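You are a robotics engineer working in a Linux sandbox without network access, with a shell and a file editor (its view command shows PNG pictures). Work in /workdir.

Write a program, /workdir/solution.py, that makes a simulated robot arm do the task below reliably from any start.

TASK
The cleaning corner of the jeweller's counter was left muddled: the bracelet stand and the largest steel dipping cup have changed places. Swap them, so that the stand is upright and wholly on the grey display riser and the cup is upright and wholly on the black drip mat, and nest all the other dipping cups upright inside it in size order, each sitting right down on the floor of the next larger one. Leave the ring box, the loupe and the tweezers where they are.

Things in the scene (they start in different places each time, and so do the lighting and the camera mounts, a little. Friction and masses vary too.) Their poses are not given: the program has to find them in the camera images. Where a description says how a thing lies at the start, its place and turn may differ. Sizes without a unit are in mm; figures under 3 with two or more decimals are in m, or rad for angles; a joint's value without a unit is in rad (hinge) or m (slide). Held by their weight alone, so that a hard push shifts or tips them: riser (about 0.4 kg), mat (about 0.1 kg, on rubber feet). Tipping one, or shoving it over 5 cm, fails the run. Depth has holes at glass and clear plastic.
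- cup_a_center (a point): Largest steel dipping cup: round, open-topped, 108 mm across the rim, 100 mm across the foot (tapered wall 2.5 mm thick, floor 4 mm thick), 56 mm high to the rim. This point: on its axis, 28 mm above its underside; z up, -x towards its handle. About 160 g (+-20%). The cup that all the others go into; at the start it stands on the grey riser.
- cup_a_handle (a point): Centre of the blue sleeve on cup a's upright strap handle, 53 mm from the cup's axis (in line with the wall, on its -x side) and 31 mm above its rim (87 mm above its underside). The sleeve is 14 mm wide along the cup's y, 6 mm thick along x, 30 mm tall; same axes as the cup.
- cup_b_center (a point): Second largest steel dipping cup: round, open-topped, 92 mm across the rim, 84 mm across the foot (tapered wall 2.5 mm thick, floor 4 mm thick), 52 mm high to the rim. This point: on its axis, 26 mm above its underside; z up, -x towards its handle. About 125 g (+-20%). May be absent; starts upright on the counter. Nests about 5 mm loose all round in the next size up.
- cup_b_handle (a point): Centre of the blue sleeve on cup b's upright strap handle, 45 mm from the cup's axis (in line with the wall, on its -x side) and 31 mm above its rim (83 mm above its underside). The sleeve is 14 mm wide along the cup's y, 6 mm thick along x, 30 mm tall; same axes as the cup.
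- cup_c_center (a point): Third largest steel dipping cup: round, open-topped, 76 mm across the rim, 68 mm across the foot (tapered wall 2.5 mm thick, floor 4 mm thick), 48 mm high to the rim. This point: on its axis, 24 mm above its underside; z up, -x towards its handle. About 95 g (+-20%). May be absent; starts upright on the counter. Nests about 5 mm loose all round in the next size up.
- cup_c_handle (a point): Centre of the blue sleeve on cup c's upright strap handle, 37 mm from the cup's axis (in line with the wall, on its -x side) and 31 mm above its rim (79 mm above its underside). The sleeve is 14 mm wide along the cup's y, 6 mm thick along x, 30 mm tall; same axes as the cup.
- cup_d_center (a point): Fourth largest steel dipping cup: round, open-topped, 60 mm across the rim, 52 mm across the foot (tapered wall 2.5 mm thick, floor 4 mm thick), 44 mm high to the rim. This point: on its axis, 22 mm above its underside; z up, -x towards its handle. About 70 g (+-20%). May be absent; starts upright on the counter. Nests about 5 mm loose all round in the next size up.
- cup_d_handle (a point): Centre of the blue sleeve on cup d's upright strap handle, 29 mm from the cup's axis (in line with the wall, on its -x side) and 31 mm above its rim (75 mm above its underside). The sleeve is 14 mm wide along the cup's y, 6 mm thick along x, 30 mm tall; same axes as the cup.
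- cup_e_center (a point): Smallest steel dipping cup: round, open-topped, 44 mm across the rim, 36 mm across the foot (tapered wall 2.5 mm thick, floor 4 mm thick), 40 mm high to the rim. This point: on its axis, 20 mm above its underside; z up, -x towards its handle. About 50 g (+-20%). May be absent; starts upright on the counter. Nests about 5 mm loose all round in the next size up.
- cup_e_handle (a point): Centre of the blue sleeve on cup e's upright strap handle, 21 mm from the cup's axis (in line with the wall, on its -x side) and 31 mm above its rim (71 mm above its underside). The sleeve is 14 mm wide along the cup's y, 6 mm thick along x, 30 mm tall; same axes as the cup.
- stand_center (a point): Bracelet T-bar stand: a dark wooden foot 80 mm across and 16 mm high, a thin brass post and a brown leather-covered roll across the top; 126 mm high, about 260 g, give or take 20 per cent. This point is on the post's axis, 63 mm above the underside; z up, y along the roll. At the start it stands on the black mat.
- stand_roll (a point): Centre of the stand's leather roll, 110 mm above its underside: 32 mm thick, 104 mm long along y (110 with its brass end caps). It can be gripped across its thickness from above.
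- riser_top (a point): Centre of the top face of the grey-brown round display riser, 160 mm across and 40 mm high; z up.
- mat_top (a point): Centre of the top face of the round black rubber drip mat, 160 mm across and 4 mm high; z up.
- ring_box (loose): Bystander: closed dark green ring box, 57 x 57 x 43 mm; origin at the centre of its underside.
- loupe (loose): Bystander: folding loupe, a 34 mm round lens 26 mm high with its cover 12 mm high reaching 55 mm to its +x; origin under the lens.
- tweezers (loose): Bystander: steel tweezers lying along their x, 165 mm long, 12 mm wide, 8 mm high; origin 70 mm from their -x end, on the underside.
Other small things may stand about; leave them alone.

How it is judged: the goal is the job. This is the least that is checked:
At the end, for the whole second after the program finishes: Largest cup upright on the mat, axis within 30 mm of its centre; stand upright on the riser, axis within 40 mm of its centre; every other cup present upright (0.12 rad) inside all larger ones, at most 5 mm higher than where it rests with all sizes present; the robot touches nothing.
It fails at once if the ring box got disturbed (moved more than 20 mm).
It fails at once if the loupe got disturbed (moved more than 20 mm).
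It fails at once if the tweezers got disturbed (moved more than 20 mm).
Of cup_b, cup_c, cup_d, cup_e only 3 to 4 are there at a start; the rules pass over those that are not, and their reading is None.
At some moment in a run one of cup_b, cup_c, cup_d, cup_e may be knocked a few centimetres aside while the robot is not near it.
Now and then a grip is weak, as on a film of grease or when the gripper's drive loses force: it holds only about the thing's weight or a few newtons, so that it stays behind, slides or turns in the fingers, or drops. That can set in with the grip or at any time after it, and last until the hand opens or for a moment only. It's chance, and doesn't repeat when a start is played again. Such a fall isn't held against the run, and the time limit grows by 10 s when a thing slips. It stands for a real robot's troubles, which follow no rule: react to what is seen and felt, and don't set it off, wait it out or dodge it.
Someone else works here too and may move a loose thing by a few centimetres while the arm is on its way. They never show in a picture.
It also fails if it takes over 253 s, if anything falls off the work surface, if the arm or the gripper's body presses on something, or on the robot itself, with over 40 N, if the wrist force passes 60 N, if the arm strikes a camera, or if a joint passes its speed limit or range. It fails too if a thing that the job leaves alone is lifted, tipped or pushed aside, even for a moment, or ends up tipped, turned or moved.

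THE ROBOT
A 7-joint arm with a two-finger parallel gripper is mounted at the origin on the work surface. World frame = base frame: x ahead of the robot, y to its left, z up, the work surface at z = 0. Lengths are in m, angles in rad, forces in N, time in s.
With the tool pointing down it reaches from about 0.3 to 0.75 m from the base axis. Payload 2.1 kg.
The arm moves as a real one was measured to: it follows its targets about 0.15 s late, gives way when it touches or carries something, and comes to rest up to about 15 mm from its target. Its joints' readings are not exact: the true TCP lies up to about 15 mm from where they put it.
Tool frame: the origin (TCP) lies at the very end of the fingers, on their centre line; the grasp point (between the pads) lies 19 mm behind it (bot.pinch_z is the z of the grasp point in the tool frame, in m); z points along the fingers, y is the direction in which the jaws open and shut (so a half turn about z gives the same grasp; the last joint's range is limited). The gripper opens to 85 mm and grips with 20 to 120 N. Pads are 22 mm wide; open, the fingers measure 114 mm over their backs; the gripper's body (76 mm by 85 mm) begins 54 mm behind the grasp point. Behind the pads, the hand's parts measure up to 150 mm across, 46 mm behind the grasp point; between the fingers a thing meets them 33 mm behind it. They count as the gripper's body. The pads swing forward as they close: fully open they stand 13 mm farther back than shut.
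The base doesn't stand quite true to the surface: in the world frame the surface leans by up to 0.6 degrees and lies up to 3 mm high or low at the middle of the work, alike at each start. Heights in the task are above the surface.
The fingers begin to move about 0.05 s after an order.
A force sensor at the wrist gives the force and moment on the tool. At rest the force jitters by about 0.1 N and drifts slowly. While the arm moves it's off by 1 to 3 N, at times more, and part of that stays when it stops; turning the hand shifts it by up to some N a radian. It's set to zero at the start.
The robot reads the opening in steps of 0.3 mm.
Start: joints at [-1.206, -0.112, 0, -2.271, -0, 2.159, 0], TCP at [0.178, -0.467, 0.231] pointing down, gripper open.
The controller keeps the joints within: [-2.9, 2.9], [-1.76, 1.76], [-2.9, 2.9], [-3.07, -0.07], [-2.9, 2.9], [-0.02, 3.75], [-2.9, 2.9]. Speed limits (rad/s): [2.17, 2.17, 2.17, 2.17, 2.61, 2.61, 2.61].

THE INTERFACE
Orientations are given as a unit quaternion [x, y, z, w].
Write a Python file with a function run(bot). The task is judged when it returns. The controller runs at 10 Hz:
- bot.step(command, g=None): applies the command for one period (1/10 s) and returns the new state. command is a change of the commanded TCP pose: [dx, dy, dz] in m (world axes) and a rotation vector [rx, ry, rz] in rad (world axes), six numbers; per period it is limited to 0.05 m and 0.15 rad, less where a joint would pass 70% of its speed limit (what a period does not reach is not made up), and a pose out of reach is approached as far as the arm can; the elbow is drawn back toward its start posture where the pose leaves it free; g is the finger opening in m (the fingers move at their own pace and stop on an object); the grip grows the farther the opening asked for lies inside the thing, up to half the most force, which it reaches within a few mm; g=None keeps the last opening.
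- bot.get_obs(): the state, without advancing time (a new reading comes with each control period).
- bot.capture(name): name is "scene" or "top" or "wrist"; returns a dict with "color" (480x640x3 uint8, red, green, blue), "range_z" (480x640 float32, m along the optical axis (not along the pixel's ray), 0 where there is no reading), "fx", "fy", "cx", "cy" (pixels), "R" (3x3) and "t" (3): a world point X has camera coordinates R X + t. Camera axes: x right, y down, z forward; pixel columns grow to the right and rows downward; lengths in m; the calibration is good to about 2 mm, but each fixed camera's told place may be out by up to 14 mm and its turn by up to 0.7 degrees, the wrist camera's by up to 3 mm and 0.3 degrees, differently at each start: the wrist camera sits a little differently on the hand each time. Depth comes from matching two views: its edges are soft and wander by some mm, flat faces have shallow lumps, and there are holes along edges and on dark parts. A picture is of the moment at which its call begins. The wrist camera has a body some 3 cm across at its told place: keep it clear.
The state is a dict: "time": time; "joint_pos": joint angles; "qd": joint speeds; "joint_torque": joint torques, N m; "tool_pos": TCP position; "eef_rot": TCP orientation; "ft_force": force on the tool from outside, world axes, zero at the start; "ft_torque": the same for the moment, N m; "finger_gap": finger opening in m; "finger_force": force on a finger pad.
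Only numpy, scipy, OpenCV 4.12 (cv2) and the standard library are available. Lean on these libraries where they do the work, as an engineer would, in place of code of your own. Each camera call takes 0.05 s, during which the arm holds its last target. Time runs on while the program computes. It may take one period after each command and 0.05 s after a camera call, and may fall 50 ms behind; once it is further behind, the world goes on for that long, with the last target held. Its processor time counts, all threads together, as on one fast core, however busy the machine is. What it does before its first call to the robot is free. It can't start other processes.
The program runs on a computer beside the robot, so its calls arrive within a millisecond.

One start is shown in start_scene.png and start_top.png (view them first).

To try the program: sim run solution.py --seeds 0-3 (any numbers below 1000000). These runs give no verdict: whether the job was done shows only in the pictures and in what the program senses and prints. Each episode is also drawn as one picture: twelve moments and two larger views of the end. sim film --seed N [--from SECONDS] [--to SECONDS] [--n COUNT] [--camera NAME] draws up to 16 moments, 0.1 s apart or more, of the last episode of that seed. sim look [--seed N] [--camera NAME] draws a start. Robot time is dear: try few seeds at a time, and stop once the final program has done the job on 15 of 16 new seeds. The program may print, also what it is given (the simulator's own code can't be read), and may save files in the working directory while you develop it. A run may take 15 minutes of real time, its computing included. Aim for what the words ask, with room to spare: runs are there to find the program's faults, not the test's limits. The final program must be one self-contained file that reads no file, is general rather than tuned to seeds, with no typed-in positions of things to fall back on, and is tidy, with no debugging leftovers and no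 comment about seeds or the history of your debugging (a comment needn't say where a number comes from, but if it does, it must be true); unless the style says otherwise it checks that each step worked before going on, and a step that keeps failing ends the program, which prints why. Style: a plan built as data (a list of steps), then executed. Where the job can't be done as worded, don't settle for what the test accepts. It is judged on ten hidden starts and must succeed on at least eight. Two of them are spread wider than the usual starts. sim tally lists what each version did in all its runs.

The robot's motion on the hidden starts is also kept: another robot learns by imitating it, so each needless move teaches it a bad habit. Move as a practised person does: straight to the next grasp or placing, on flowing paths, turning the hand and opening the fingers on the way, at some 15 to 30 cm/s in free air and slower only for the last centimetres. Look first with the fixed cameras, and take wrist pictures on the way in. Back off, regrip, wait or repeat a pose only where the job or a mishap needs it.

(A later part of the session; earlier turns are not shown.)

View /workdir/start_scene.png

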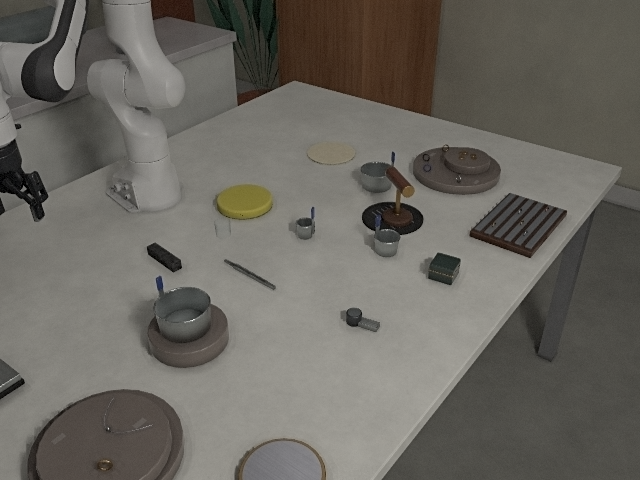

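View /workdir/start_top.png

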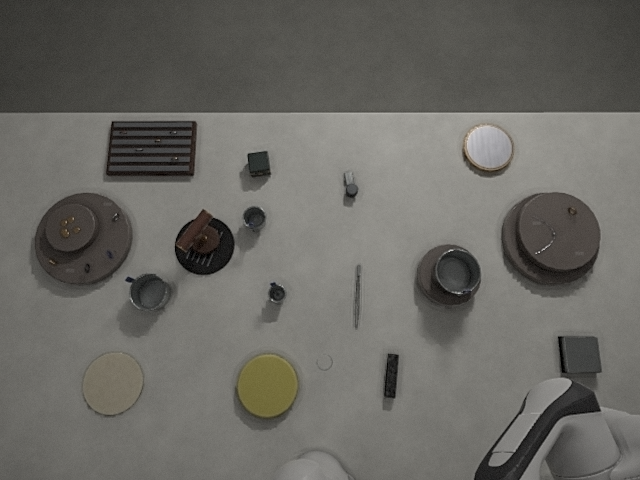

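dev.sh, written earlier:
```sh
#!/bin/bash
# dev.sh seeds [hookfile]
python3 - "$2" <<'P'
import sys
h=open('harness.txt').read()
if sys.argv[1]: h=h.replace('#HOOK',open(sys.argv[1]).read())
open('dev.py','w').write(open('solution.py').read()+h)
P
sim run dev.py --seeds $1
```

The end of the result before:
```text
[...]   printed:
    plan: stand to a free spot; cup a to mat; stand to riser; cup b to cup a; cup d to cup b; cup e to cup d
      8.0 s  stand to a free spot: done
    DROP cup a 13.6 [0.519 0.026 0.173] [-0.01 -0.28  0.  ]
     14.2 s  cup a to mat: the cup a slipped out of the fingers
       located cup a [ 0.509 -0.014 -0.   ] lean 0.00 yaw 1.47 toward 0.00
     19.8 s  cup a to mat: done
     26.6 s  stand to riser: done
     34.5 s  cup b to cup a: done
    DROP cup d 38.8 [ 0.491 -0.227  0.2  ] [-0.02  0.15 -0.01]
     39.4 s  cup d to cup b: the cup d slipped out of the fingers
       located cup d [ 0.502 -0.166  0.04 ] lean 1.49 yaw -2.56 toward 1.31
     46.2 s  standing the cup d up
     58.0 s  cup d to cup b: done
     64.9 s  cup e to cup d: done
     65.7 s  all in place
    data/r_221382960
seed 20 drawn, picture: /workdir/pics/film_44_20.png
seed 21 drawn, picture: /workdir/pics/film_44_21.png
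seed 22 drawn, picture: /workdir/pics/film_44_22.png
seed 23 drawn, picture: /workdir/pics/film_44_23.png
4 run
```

```bash
cd /workdir && wc -l solution.py && sed -n 1,620p solution.py
```

```bash
cd /workdir && sed -n 620,1000p solution.py
```

```bash
cd /workdir && sed -n 1000,1400p solution.py; cat dev.sh
```

```text
1382 solution.py
"""Swap the bracelet stand and the largest dipping cup, then nest the other cups in it.

The overhead camera surveys the counter, a list of steps is planned from that survey, and each step is
flown under the wrist camera and checked before the next begins. Lengths are in m and angles in rad.
Poses are in the counter's frame: the robot's world frame, levelled so that the counter top is z = 0.
"""
from dataclasses import dataclass

import cv2
import numpy as np
from scipy import ndimage, optimize
from scipy.spatial import cKDTree
from scipy.spatial.transform import Rotation

cv2.setNumThreads(1)

UP = np.array([0.0, 0.0, 1.0])
HAND_DOWN = Rotation.from_euler("x", np.pi)

# The things.
CUP_SIZES = {f"cup {n}": (0.054 - 0.008 * i, 0.056 - 0.004 * i) for i, n in enumerate("abcde")}
WALL, FLOOR, TAPER = 0.0025, 0.004, 0.004
SLEEVE_MID, SLEEVE_TOP, SLEEVE_THICK, SLEEVE_WIDE = 0.031, 0.046, 0.006, 0.014
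ROLL_MID, ROLL_RADIUS, ROLL_HALF = 0.110, 0.016, 0.055
FOOT_RADIUS, FOOT_HEIGHT, POST_RADIUS = 0.040, 0.016, 0.0055
DISC_RADIUS, RISER_HEIGHT, MAT_HEIGHT = 0.080, 0.040, 0.004
UPRIGHT, LYING = 0.07, 1.0      # the most lean of an upright thing and the least of a lying one

# The hand.
PINCH, PAD_HALF, FULL_OPEN = 0.0187, 0.011, 0.085
FIRM_GRIP = 40.0                # N on a pad; a sound grip gives about 60
WRIST_RANGE = 2.5

# The arm: its links (modified Denavit-Hartenberg a, d, alpha), the way from its last joint to the TCP,
# and how far each joint's target is made to lead the joint to overcome its friction.
LINKS = [(0, 0.333, 0), (0, 0, -np.pi / 2), (0, 0.316, np.pi / 2), (0.0825, 0, np.pi / 2),
         (-0.0825, 0.384, -np.pi / 2), (0, 0, np.pi / 2), (0.088, 0, np.pi / 2)]
TOOL_LENGTH = 0.28
DEAD_BAND = np.array([0.004, 0.007, 0.004, 0.007, 0.016, 0.022, 0.016])

# Motion.
DT, LAG, GAIN = 0.1, 0.15, 0.45
SPEED, CLIMB, ACCEL = 0.28, 0.22, 0.6
TURN_LEVER = 0.22               # a radian of turn takes as long as this much travel
SIDE_ROOM, HEAD_ROOM, LOWEST_FLIGHT, LOOKOUT = 0.03, 0.012, 0.055, 0.11
OVERTRAVEL = 0.008              # how far below its seat a thing is aimed, to be set down by feel
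ATTEMPTS = 6

# Maps of the counter.
CELL = 0.002
MAP_CORNER, MAP_SHAPE = np.array([0.2, -0.6]), (330, 600)


class Mishap(Exception):
    """A step went wrong in a way that another attempt may mend."""


class GiveUp(Exception):
    """The job cannot be carried on."""


# ---------------------------------------------------------------- geometry


def heading(angle):
    return np.stack([np.cos(angle), np.sin(angle)], -1)


def bearing(v):
    return np.arctan2(v[..., 1], v[..., 0])


def span(v):
    """Horizontal length."""
    return np.hypot(v[..., 0], v[..., 1])


def wrap(angle, period=2 * np.pi):
    return (angle + period / 2) % period - period / 2


def spin(angle):
    return Rotation.from_euler("z", angle)


def righting(axis):
    """The smallest rotation that points axis straight up."""
    return Rotation.align_vectors([UP], [axis])[0]


def attitude(pose):
    """Rotation of hand poses (x, y, z, lean about x, lean about y, yaw); no lean is pointing down."""
    return Rotation.from_rotvec(pose[..., 3:] * [1, 1, 0]) * spin(pose[..., 5]) * HAND_DOWN


def backed_off(pose, distance):
    """The hand pose drawn back along the fingers."""
    return np.r_[pose[:3] - attitude(pose).apply(distance * UP), pose[3:]]


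def segment_distance(points, a, b):
    along = np.clip((points - a) @ (b - a) / max((b - a) @ (b - a), 1e-12), 0, 1)
    return span(points - a - along[..., None] * (b - a))


def cylinder_distance(radial, axial, radius, half):
    """Signed distance from a solid cylinder, given the distances from its axis and its middle."""
    a, b = radial - radius, abs(axial) - half
    return np.hypot(np.maximum(a, 0), np.maximum(b, 0)) + np.minimum(np.maximum(a, b), 0)


# ---------------------------------------------------------------- things


@dataclass(eq=False)
class Place:
    """Something to put a thing on: the mat, the riser or a spot on the counter."""
    name: str
    pos: np.ndarray             # centre of its top face
    tolerance: float            # how far from that centre a thing may end up
    sighted: bool = False       # the wrist camera has borne pos out


@dataclass
class Grip:
    """A way to take a thing. The hand may also be a half turn round from pose."""
    pose: np.ndarray
    width: float
    approach_gap: float
    release_gap: float


class Thing:
    """Its frame starts at the centre of its underside: z up, x to a cup's handle or along the stand's roll."""

    def __init__(self, name):
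        self.name, self.pos, self.rot = name, np.zeros(3), Rotation.identity()

    def stand_at(self, pos, yaw):
        self.pos, self.rot = pos, spin(yaw)

    @property
    def axis(self):
        return self.rot.apply(UP)

    @property
    def lean(self):
        return np.arccos(np.clip(self.axis[2], -1, 1))

    @property
    def yaw(self):
        return bearing((righting(self.axis) * self.rot).apply([1, 0, 0]))

    def point(self, local):
        return self.pos + self.rot.apply(local)

    def local(self, points):
        return (points - self.pos) @ self.rot.as_matrix()

    def top_grip(self, point, jaws, slant, *gaps):
        """From its top, with the jaws along its x or y axis and the hand turned about them by slant."""
        rot = self.rot * Rotation.from_rotvec(slant * np.eye(3)[jaws]) * spin(np.pi / 2 * (jaws == 0))
        lean = righting(rot.apply(UP))
        pose = np.r_[point, -lean.as_rotvec()[:2], bearing((lean * rot).apply([1, 0, 0]))]
        return Grip(backed_off(pose, -PINCH), *gaps)

    def side_grip(self, point, slant, depth, *gaps):
        """On a lying thing, to depth past point, with the hand slanted toward its top so as to stand it up."""
        toward = bearing(self.axis)
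        return Grip(backed_off(np.r_[point, slant * heading(toward + np.pi / 2), toward], -depth), *gaps)


class Cup(Thing):
    def __init__(self, name):
        super().__init__(name)
        self.radius, self.height = CUP_SIZES[name]
        self.arm = self.radius - 0.001

    def handle(self):
        return self.point([self.arm, 0, self.height + SLEEVE_MID])

    def grips(self):
        """Best first: across the sleeve; a lying cup also round its body if that is small, or else on its wall."""
        up = self.rot.inv().apply(UP)
        about_x, about_y = np.arctan2(-up[1], up[2]), np.arctan2(up[0], up[2])
        grips = [self.top_grip(self.handle(), 0, np.clip(share * about_x, -0.8, 0.8), SLEEVE_THICK, 0.036, 0.022)
                 for share in (0, 0.5, 0.8)]
        grips += [self.top_grip(self.handle(), 1, np.clip(share * about_y, -0.8, 0.9), SLEEVE_WIDE, 0.04, 0.03)
                  for share in (0.5, 0.8)]
        if self.lean < LYING or up[0] > 0.5:
            return grips
        width = 2 * self.radius - TAPER
        if width + 0.025 < FULL_OPEN:
            return grips + [self.side_grip(self.point((self.height / 2 + 0.003) * UP), slant, self.radius - 0.015,
                                           width, width + 0.025, width + 0.025) for slant in (0.75, 0.55)]
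        across = np.r_[(self.radius - 0.004) * heading(bearing(self.axis) + np.pi / 2), 0]
        walls = [self.point((self.height - 0.008) * UP) + side * across for side in (1, -1)]
        return grips + [self.side_grip(wall, slant, 0.012, WALL, 0.03, 0.026) for slant in (0.8, 0.55)
                        for wall in walls if np.linalg.norm(wall - self.handle()) > 0.052]

    def columns(self):
        """Upright cylinders (x, y, radius, top) that enclose it."""
        rim, handle = self.point(self.height * UP), self.handle()
        top = max(rim[2], self.pos[2]) + self.radius * span(self.axis)
        return [(*rim[:2], self.radius, top), (*self.pos[:2], self.radius, top),
                (*handle[:2], 0.012, handle[2] + SLEEVE_TOP - SLEEVE_MID)]

    def envelops(self, q, room):
        """Which points of its own frame are inside it or within room of it."""
        body = cylinder_distance(span(q), q[:, 2] - self.height / 2, self.radius, self.height / 2)
        handle = cylinder_distance(span(q - [self.arm, 0, 0]), q[:, 2] - self.height, SLEEVE_WIDE / 2, SLEEVE_TOP)
        return np.minimum(body, handle) < room

    def wall_error(self, q, eye):
        """How far points lie outside that face of the wall which eye sees; all in its own frame."""
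        rho, slope = span(q), TAPER / self.height
        sight = eye - q
        outer = (sight[:, :2] * q[:, :2]).sum(1) > slope * sight[:, 2] * rho
        return rho - (self.radius - TAPER + slope * q[:, 2] - WALL * ~outer)

    def surface_error(self, q, eye):
        wall = self.wall_error(q, eye)
        wall = np.copysign(np.hypot(wall, q[:, 2] - np.clip(q[:, 2], 0, self.height)), wall)
        floor = cylinder_distance(span(q), q[:, 2] - FLOOR / 2, self.radius - TAPER, FLOOR / 2)
        return np.where(abs(floor) < abs(wall), floor, wall)

    def guesses(self, points):
        """Poses to start from when all that is known is that these points are on it."""
        middle, top = np.percentile(points, [5, 95], 0).mean(0), np.percentile(points[:, 2], 90)
        for lean, count in ((0, 1), (0.7, 8), (np.pi / 2, 12)):
            for angle in 2 * np.pi * np.arange(count) / count:
                rot = Rotation.from_rotvec([*(lean * heading(angle)), 0])
                depth = self.radius * np.sin(lean) + self.height / 2 * np.cos(lean)
                yield np.r_[middle[:2], top - depth] - rot.apply(self.height / 2 * UP), rot


class Stand(Thing):
    radius, height = FOOT_RADIUS, ROLL_MID + ROLL_RADIUS

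    def grips(self):
        """By the roll; when it lies, by the post."""
        if self.lean < LYING:
            return [self.top_grip(self.point(ROLL_MID * UP), 1, 0, 2 * ROLL_RADIUS, 0.065, 0.055)]
        return [self.side_grip(self.point(0.047 * UP), slant, 0.014, 2 * POST_RADIUS, 0.045, 0.04)
                for slant in (0.8, 0.6)]

    def columns(self):
        roll = self.point([[s, 0, ROLL_MID] for s in np.linspace(-0.04, 0.04, 5)])
        foot = self.pos[2] + FOOT_HEIGHT + FOOT_RADIUS * span(self.axis)
        return [(x, y, 0.02, z + ROLL_RADIUS) for x, y, z in roll] + [(*self.pos[:2], FOOT_RADIUS, foot)]

    def envelops(self, q, room):
        return self.surface_error(q, None) < room

    def surface_error(self, q, eye):
        x, y, z = np.moveaxis(q, -1, 0)
        return np.min([cylinder_distance(span(q), z - FOOT_HEIGHT / 2, FOOT_RADIUS, FOOT_HEIGHT / 2),
                       cylinder_distance(span(q), z - ROLL_MID / 2, POST_RADIUS, ROLL_MID / 2),
                       cylinder_distance(np.hypot(y, z - ROLL_MID), x, ROLL_RADIUS, ROLL_HALF)], 0)

    def guesses(self, points):
        middle, top = points.mean(0), np.percentile(points[:, 2], 95)
        fallen = np.pi / 2 + (FOOT_RADIUS - ROLL_RADIUS) / ROLL_MID
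        for angle in np.arange(12) * np.pi / 6:
            yield np.r_[middle[:2], top - self.height], spin(angle / 2)
            rot = Rotation.from_euler("xz", [fallen, angle])
            yield np.r_[middle[:2] - rot.apply(0.07 * UP)[:2], FOOT_RADIUS], rot


@dataclass
class Hold:
    """A thing in the fingers, with its pose in the tool frame and where it was taken from."""
    thing: Thing
    grip: Grip
    pos: np.ndarray
    rot: Rotation
    origin: np.ndarray          # None if it did not stand upright there
    askew: bool = False         # it has slid or turned too far to be carried on

    def hand_pose(self, seat, yaw):
        """The hand pose of this yaw that has the thing upright on seat."""
        lean = righting((spin(yaw) * HAND_DOWN * self.rot).apply(UP)).as_rotvec()[:2]
        return np.r_[seat - attitude(np.r_[seat, lean, yaw]).apply(self.pos), lean, yaw]

    def slanted(self):
        """Whether the hand has to lean well over for the thing to be upright."""
        return self.rot.apply(UP)[2] > -np.cos(0.2)

    def twist(self):
        """The upright thing's yaw less the hand's."""
        return bearing((attitude(self.hand_pose(UP, 0.0)) * self.rot).apply([1, 0, 0]))


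@dataclass
class Step:
    """Put thing on a Place, or into a Cup."""
    thing: Thing
    target: object

    def __str__(self):
        return f"{self.thing.name} to {self.target.name}"

    def seat(self):
        """Where the thing's underside comes to rest."""
        return self.target.pos + FLOOR * UP * isinstance(self.target, Cup)

    def fault(self):
        """What keeps the thing, as last seen, from being where this step puts it; None if nothing does."""
        thing, target, miss = self.thing, self.target, self.thing.pos - self.seat()
        if thing.lean > UPRIGHT:
            return f"the {thing.name} leans by {np.degrees(thing.lean):.0f} degrees"
        if abs(miss[2]) > 0.003:
            return f"the {thing.name} is {1000 * miss[2]:.0f} mm above its seat"
        if span(miss) > (target.radius - thing.radius + 0.008 if isinstance(target, Cup) else target.tolerance):
            return f"the {thing.name} is {1000 * span(miss):.0f} mm off centre"
        return None


# ---------------------------------------------------------------- seeing


class View:
    """A picture as points in the counter's frame, from a camera at eye turned by rot."""

    def __init__(self, shot, rot, eye, stride):
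        self.shot, self.rot, self.eye = shot, rot, eye
        self.color, depth = shot["color"][::stride, ::stride], shot["range_z"][::stride, ::stride]
        self.valid = depth > 0
        self.hidden = np.zeros_like(self.valid)
        v, u = np.mgrid[:480:stride, :640:stride]
        self.in_camera = np.dstack([(u - shot["cx"]) / shot["fx"] * depth,
                                    (v - shot["cy"]) / shot["fy"] * depth, depth]).astype(np.float32)
        self.points = self.seen_from(rot, eye)

    def seen_from(self, rot, eye):
        return cv2.transform(self.in_camera, np.c_[rot.as_matrix(), eye])

    def level(self, pivot):
        """Turn the view about pivot and lower it until the counter is z = 0; returns turn and drop."""
        p = self.points[::4, ::4][self.valid[::4, ::4]].astype(float)
        p = p[(abs(p[:, 2]) < 0.045) & (span(p - pivot) < pivot[2] + 0.35)]
        design = np.c_[p[:, :2] - pivot[:2], np.ones(len(p))]
        plane = np.array([0, 0, np.median(p[:, 2]) if len(p) else 0])
        noise = 0.002 + 0.003 * self.eye[2] ** 2
        for gate in noise + np.array([0.016, 0.008, 0.003, 0.001, 0, 0]):
            flat = abs(p[:, 2] - design @ plane) < gate
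            if flat.sum() < 300:
                return Rotation.identity(), 0.0
            plane = np.linalg.solve(design[flat].T @ design[flat], design[flat].T @ p[flat, 2])
        turn, drop = righting([-plane[0], -plane[1], 1]), plane[2]
        self.rot, self.eye = turn * self.rot, pivot + turn.apply(self.eye - pivot) - drop * UP
        self.points = self.seen_from(self.rot, self.eye)
        return turn, drop

    def hide(self, mask):
        """Leave out these pixels and the soft depth edge round them."""
        self.hidden |= cv2.dilate((mask & self.valid).astype(np.uint8), np.ones((5, 5), np.uint8)) > 0
        self.valid &= ~self.hidden

    def near(self, centre, radius, low=0.005, high=0.25):
        """The points in an upright cylinder."""
        z = self.points[..., 2]
        p = self.points[self.valid & (z > low) & (z < high)]
        return p[span(p - centre) < radius].astype(float)

    def sample(self, image, points, outside=0):
        """What an image of this view shows at a 2-D array of points."""
        p, shot, scale = (points - self.eye) @ self.rot.as_matrix(), self.shot, image.shape[1] / 640
        uv = scale * (p[..., :2] / p[..., 2:] * [shot["fx"], shot["fy"]] + [shot["cx"], shot["cy"]])
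        return cv2.remap(image.astype(np.float32), uv.astype(np.float32), None, cv2.INTER_LINEAR,
                         borderValue=outside)


def fixed_view(bot, name):
    shot = bot.capture(name)
    view = View(shot, Rotation.from_matrix(shot["R"].T), -shot["R"].T @ shot["t"], 1)
    view.level(view.eye)
    return view


class Grid:
    """A patch of the counter cut into cells."""

    def __init__(self, corner, shape):
        self.corner, self.shape = corner, shape
        self.xy = corner + CELL * (np.moveaxis(np.indices(shape), 0, -1) + 0.5)

    @classmethod
    def around(cls, centre, half):
        n = int(half / CELL)
        return cls(centre[:2] - n * CELL, (2 * n, 2 * n))

    def at_height(self, z):
        return np.dstack([self.xy, np.full(self.shape, z)])

    def cells(self, points):
        return np.floor((points[:, :2] - self.corner) / CELL).astype(int)

    def heights(self, view, low, high):
        """How far the highest point seen in each cell is above low, cut off at high."""
        p = view.points[view.valid & (view.points[..., 2] > low)]
        cells = self.cells(p)
        inside = ((cells >= 0) & (cells < self.shape)).all(1)
        top = np.zeros(self.shape, np.float32)
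        np.maximum.at(top, tuple(cells[inside].T), (np.minimum(p[inside, 2], high) - low).astype(np.float32))
        return cv2.morphologyEx(top, cv2.MORPH_CLOSE, np.ones((3, 3), np.uint8))

    def best(self, score):
        cell = np.unravel_index(score.argmax(), self.shape)
        return self.xy[cell].copy(), score[cell]


def radii(half):
    n = int(half / CELL)
    return CELL * np.hypot(*np.mgrid[-n:n + 1, -n:n + 1])


def smear(image, kernel):
    return cv2.filter2D(image, -1, kernel.astype(np.float32), borderType=cv2.BORDER_CONSTANT)


def thinned(points, most=500):
    return points[::len(points) // most + 1]


def rim_match(heights, cups):
    """Correlation of a height map with the rims of these cups set one inside another."""
    rho = radii(cups[0].radius + 0.014)
    window = rho < cups[0].radius + 0.014
    rims = np.max([np.exp(-0.5 * ((rho - c.radius + WALL) / 0.005) ** 2) for c in cups], 0)
    rims = (rims - rims[window].mean()) * window
    mean = window / window.sum()
    variance = np.maximum(smear(heights ** 2, mean) - smear(heights, mean) ** 2, 0.005 ** 2)
    return smear(heights, rims / np.linalg.norm(rims)) / np.sqrt(variance * window.sum())


def find_disc(view, centre, reach):
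    """Centre of the riser's or the mat's top face, at the height of centre and within reach of it, or None."""
    z = view.points[..., 2]
    if centre[2] > RISER_HEIGHT / 2:
        face = view.valid & (abs(z - RISER_HEIGHT) < 0.008)
        beside = view.valid & (z < RISER_HEIGHT - 0.012)
    else:
        grey = view.color.mean(2)
        counter = np.median(grey[view.valid & (abs(z) < 0.003)])
        low = ~view.hidden & (~view.valid | (z < 0.012))
        face, beside = low & (grey < 0.45 * counter), low & (grey > 0.55 * counter)
    grid = Grid.around(centre, reach + DISC_RADIUS + 0.02)
    votes = view.sample(face.astype(np.float32) - beside, grid.at_height(centre[2]))
    rho = radii(DISC_RADIUS + 0.015)
    edge = np.sign(DISC_RADIUS - rho) * (abs(rho - DISC_RADIUS) < 0.015)
    xy, match = grid.best(np.where(span(grid.xy - centre[:2]) < reach, smear(votes, edge / abs(edge).sum()), -1))
    ring = heading(np.linspace(0, 2 * np.pi, 36, endpoint=False))
    inner, outer = (votes[tuple(grid.cells(xy + (DISC_RADIUS + d) * ring).T)] for d in (-0.006, 0.006))
    if match < 0.25 or np.mean((inner > 0.5) & (outer < -0.5)) < 0.35:
        return None
    return np.r_[xy, centre[2]]


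def find_stand(view, centre, reach):
    """Underside and yaw of the stand upright at about the height of centre and within reach of it, or None."""
    grid = Grid.around(centre, reach + ROLL_HALF + 0.02)
    level = centre[2] + ROLL_MID
    heights = grid.heights(view, level - 0.01, level + 0.1)
    labels, _ = ndimage.label((heights > 0.005) & (heights < 0.04))
    sizes = np.bincount(labels.ravel())[1:]
    for blob in np.flatnonzero(sizes > 300):
        xy = grid.xy[labels == blob + 1]
        middle, along = xy.mean(0), np.linalg.eigh(np.cov(xy.T))[1][:, 1]
        ends = np.percentile((xy - middle) @ along, [1, 99])
        length = ends[1] - ends[0]
        beyond = np.c_[middle + np.outer(ends + [-0.008, 0.008], along), [level + 0.008] * 2]
        shown = view.sample(view.hidden, beyond[None], outside=1)[0] == 0
        shortest = 0.095 if shown.all() else 0.055
        if shown.any() and shortest < length < 0.13 and 0.02 < len(xy) * CELL ** 2 / length < 0.045:
            shift = np.mean((ends + [ROLL_HALF, -ROLL_HALF])[shown])
            return fit_roll(view, np.r_[middle + shift * along, centre[2]], bearing(along))
    return None


def fit_roll(view, pos, yaw):
    """Refine an upright stand's underside and yaw on the curved face of its roll; None if it is not there."""
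    p = thinned(view.near(pos, ROLL_HALF - 0.008, pos[2] + ROLL_MID, pos[2] + ROLL_MID + 0.03)) - pos
    if len(p) < 40:
        return None

    def error(x):
        return np.hypot(p[:, :2] @ heading(x[0] + np.pi / 2) - x[1], p[:, 2] - ROLL_MID - x[2]) - ROLL_RADIUS

    fit = optimize.least_squares(error, [yaw, 0, 0], loss="cauchy", f_scale=0.002, x_scale=[0.03, 0.001, 0.001])
    yaw, aside, rise = fit.x
    if np.mean(abs(fit.fun) < 0.003 + 0.004 * view.eye[2]) < 0.6:
        return None
    return pos + [*(aside * heading(yaw + np.pi / 2)), rise], yaw


def find_cups(view, cups, reach, cover):
    """How far these upright cups, one inside another, are from where they are believed to be.

    None unless the view bears that out over the share cover of the way round.
    """
    outer, shift = cups[0], np.zeros(2)
    if reach:
        grid = Grid.around(outer.pos, reach + outer.radius + 0.016)
        distance = span(grid.xy - outer.pos[:2])
        score = rim_match(grid.heights(view, outer.pos[2] + 0.006, outer.pos[2] + outer.height), cups)
        shift = grid.best(np.where(distance < reach, score - 0.5 * distance, -1))[0] - outer.pos[:2]
    p = thinned(view.near(outer.pos + [*shift, 0], outer.radius + 0.005, cups[-1].pos[2] + 0.012,
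                          outer.pos[2] + outer.height - 0.003))
    if len(p) < 40:
        return None

    def error(xy):
        origins = [c.pos + [*xy, 0] for c in cups]
        errors = np.array([c.wall_error(p - o, view.eye - o) for c, o in zip(cups, origins)])
        return np.take_along_axis(errors, abs(errors).argmin(0)[None], 0)[0]

    fit = optimize.least_squares(error, shift, loss="cauchy", f_scale=0.001, x_scale=0.001, max_nfev=12)
    shift, agree = np.r_[fit.x, 0], abs(fit.fun) < 0.002
    sectors = np.histogram(bearing(p[agree] - outer.pos - shift), 24, (-np.pi, np.pi))[0]
    return shift if agree.mean() > 0.45 and np.mean(sectors > 1) >= cover else None


def find_handle(view, cup):
    """How far round its axis a cup's sleeve is from where it is believed to be, or None."""
    q = cup.local(view.near(cup.pos, 0.12))
    q = q[(abs(span(q) - cup.arm - 0.001) < 0.006) & (abs(q[:, 2] - cup.height - 0.035) < 0.016)]
    if len(q) < 8:
        return None
    angles = bearing(thinned(q))
    close = abs(wrap(angles[:, None] - angles)) * cup.arm < 0.012
    densest = close.sum(1).argmax()
    low, high = np.percentile(wrap(angles[close[densest]] - angles[densest]), [4, 96])
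    return angles[densest] + (low + high) / 2 if (high - low) * cup.arm > 0.007 else None


def find_floor(view, cup):
    """Height of a cup's underside and its axis, from the floor seen inside it, or None."""
    p = thinned(view.near(cup.pos, cup.radius - 0.010, cup.pos[2] - 0.02, cup.pos[2] + cup.height)) - cup.pos
    if len(p) < 20:
        return None
    design = np.c_[p[:, :2], np.ones(len(p))]
    plane = optimize.least_squares(lambda w: design @ w - p[:, 2], [0, 0, np.percentile(p[:, 2], 30)],
                                   loss="cauchy", f_scale=0.0007, x_scale=[0.02, 0.02, 0.001]).x
    return cup.pos[2] + plane[2] - FLOOR, np.r_[-plane[:2], 1]


def fit_pose(thing, points, eye, pos, rot, pivot, free=range(6)):
    """Move a thing's pose onto points by the free ones of three shifts and three turns about pivot.

    Returns the new pos and rot, and the shares of the points that agree with the old pose and the new.
    """
    free, matrix = list(free), rot.as_matrix()
    both = np.vstack([points, eye])

    def moved(x):
        change = np.zeros(6)
        change[free] = x
        turn = cv2.Rodrigues(change[3:])[0]
        return pivot + turn @ (pos - pivot) + change[:3], turn @ matrix

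    def error(x):
        origin, axes = moved(x)
        q = (both - origin) @ axes
        return thing.surface_error(q[:-1], q[-1])

    x = np.zeros(len(free))
    before = np.mean(abs(error(x)) < 0.002)
    for scale in (0.005, 0.001):
        x = optimize.least_squares(error, x, loss="cauchy", f_scale=scale, max_nfev=9,
                                   x_scale=np.repeat([0.005, 0.15], 3)[free]).x
    origin, axes = moved(x)
    return origin, Rotation.from_matrix(axes), before, np.mean(abs(error(x)) < 0.002)


def find_fallen(view, thing, strays):
    """Pose of a thing lying any way but upside down among stray points, or None."""
    if len(strays) < 100:
        return None
    grid = Grid.around(thing.pos, abs(strays - thing.pos)[:, :2].max() + 0.01)
    cells, seen = tuple(grid.cells(strays).T), np.zeros(grid.shape, np.uint8)
    seen[cells] = 1
    labels = ndimage.label(cv2.dilate(seen, np.ones((3, 3), np.uint8)))[0][cells]
    heaps = [strays[labels == i] for i in np.flatnonzero(np.bincount(labels) > 100)]
    lattice = np.mgrid[-0.055:0.056:0.002, -0.055:0.056:0.002, 0.0001:0.127:0.004].reshape(3, -1).T
    surface = thinned(lattice[abs(thing.surface_error(lattice, -UP)) < 0.001], 2000)
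    best, found = 0.09, None
    for heap in sorted(heaps, key=lambda h: span(h.mean(0) - thing.pos))[:3]:
        p = thinned(heap, 300)
        for guess in thing.guesses(p):
            pos, rot, _, _ = fit_pose(thing, p, view.eye, *guess, p.mean(0))
            score = evidence(view, pos + rot.apply(surface))
            if score > best and rot.apply(UP)[2] > -0.45:
                best, found = score, (pos, rot)
    return found


def evidence(view, surface):
    """The share of these surface points that the view shows, less a penalty for those it looks through."""
    depth, own = view.in_camera[..., 2], view.rot.inv().apply(surface - view.eye)[:, 2]
    shown = abs(view.sample(depth * view.valid, surface[None])[0] - own) < 0.003
    through = view.sample(ndimage.minimum_filter(depth, 3), surface[None])[0] - own > 0.005
    return shown.mean() - 3 * np.mean(through | (surface[:, 2] < -0.003))


# ---------------------------------------------------------------- the survey


def survey_cup(view, heights, grid, name, base):
    """The named cup standing at height base in the overhead view, or None."""
    cup = Cup(name)
    rise = np.clip(heights - base, 0, 0.04)
    rho = radii(cup.radius)
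    rim, middle = abs(rho - cup.radius + WALL) < 0.003, rho < max(cup.radius - 0.018, 0.005)
    rim_height = smear(rise, rim / rim.sum())
    hollow = (rim_height > 0.016) & (rim_height > smear(rise, middle / middle.sum()) + 0.003)
    xy, match = grid.best(rim_match(rise, [cup]) * hollow)
    if match < 0.52:
        return None
    angles = np.linspace(-np.pi, np.pi, 72, endpoint=False)
```

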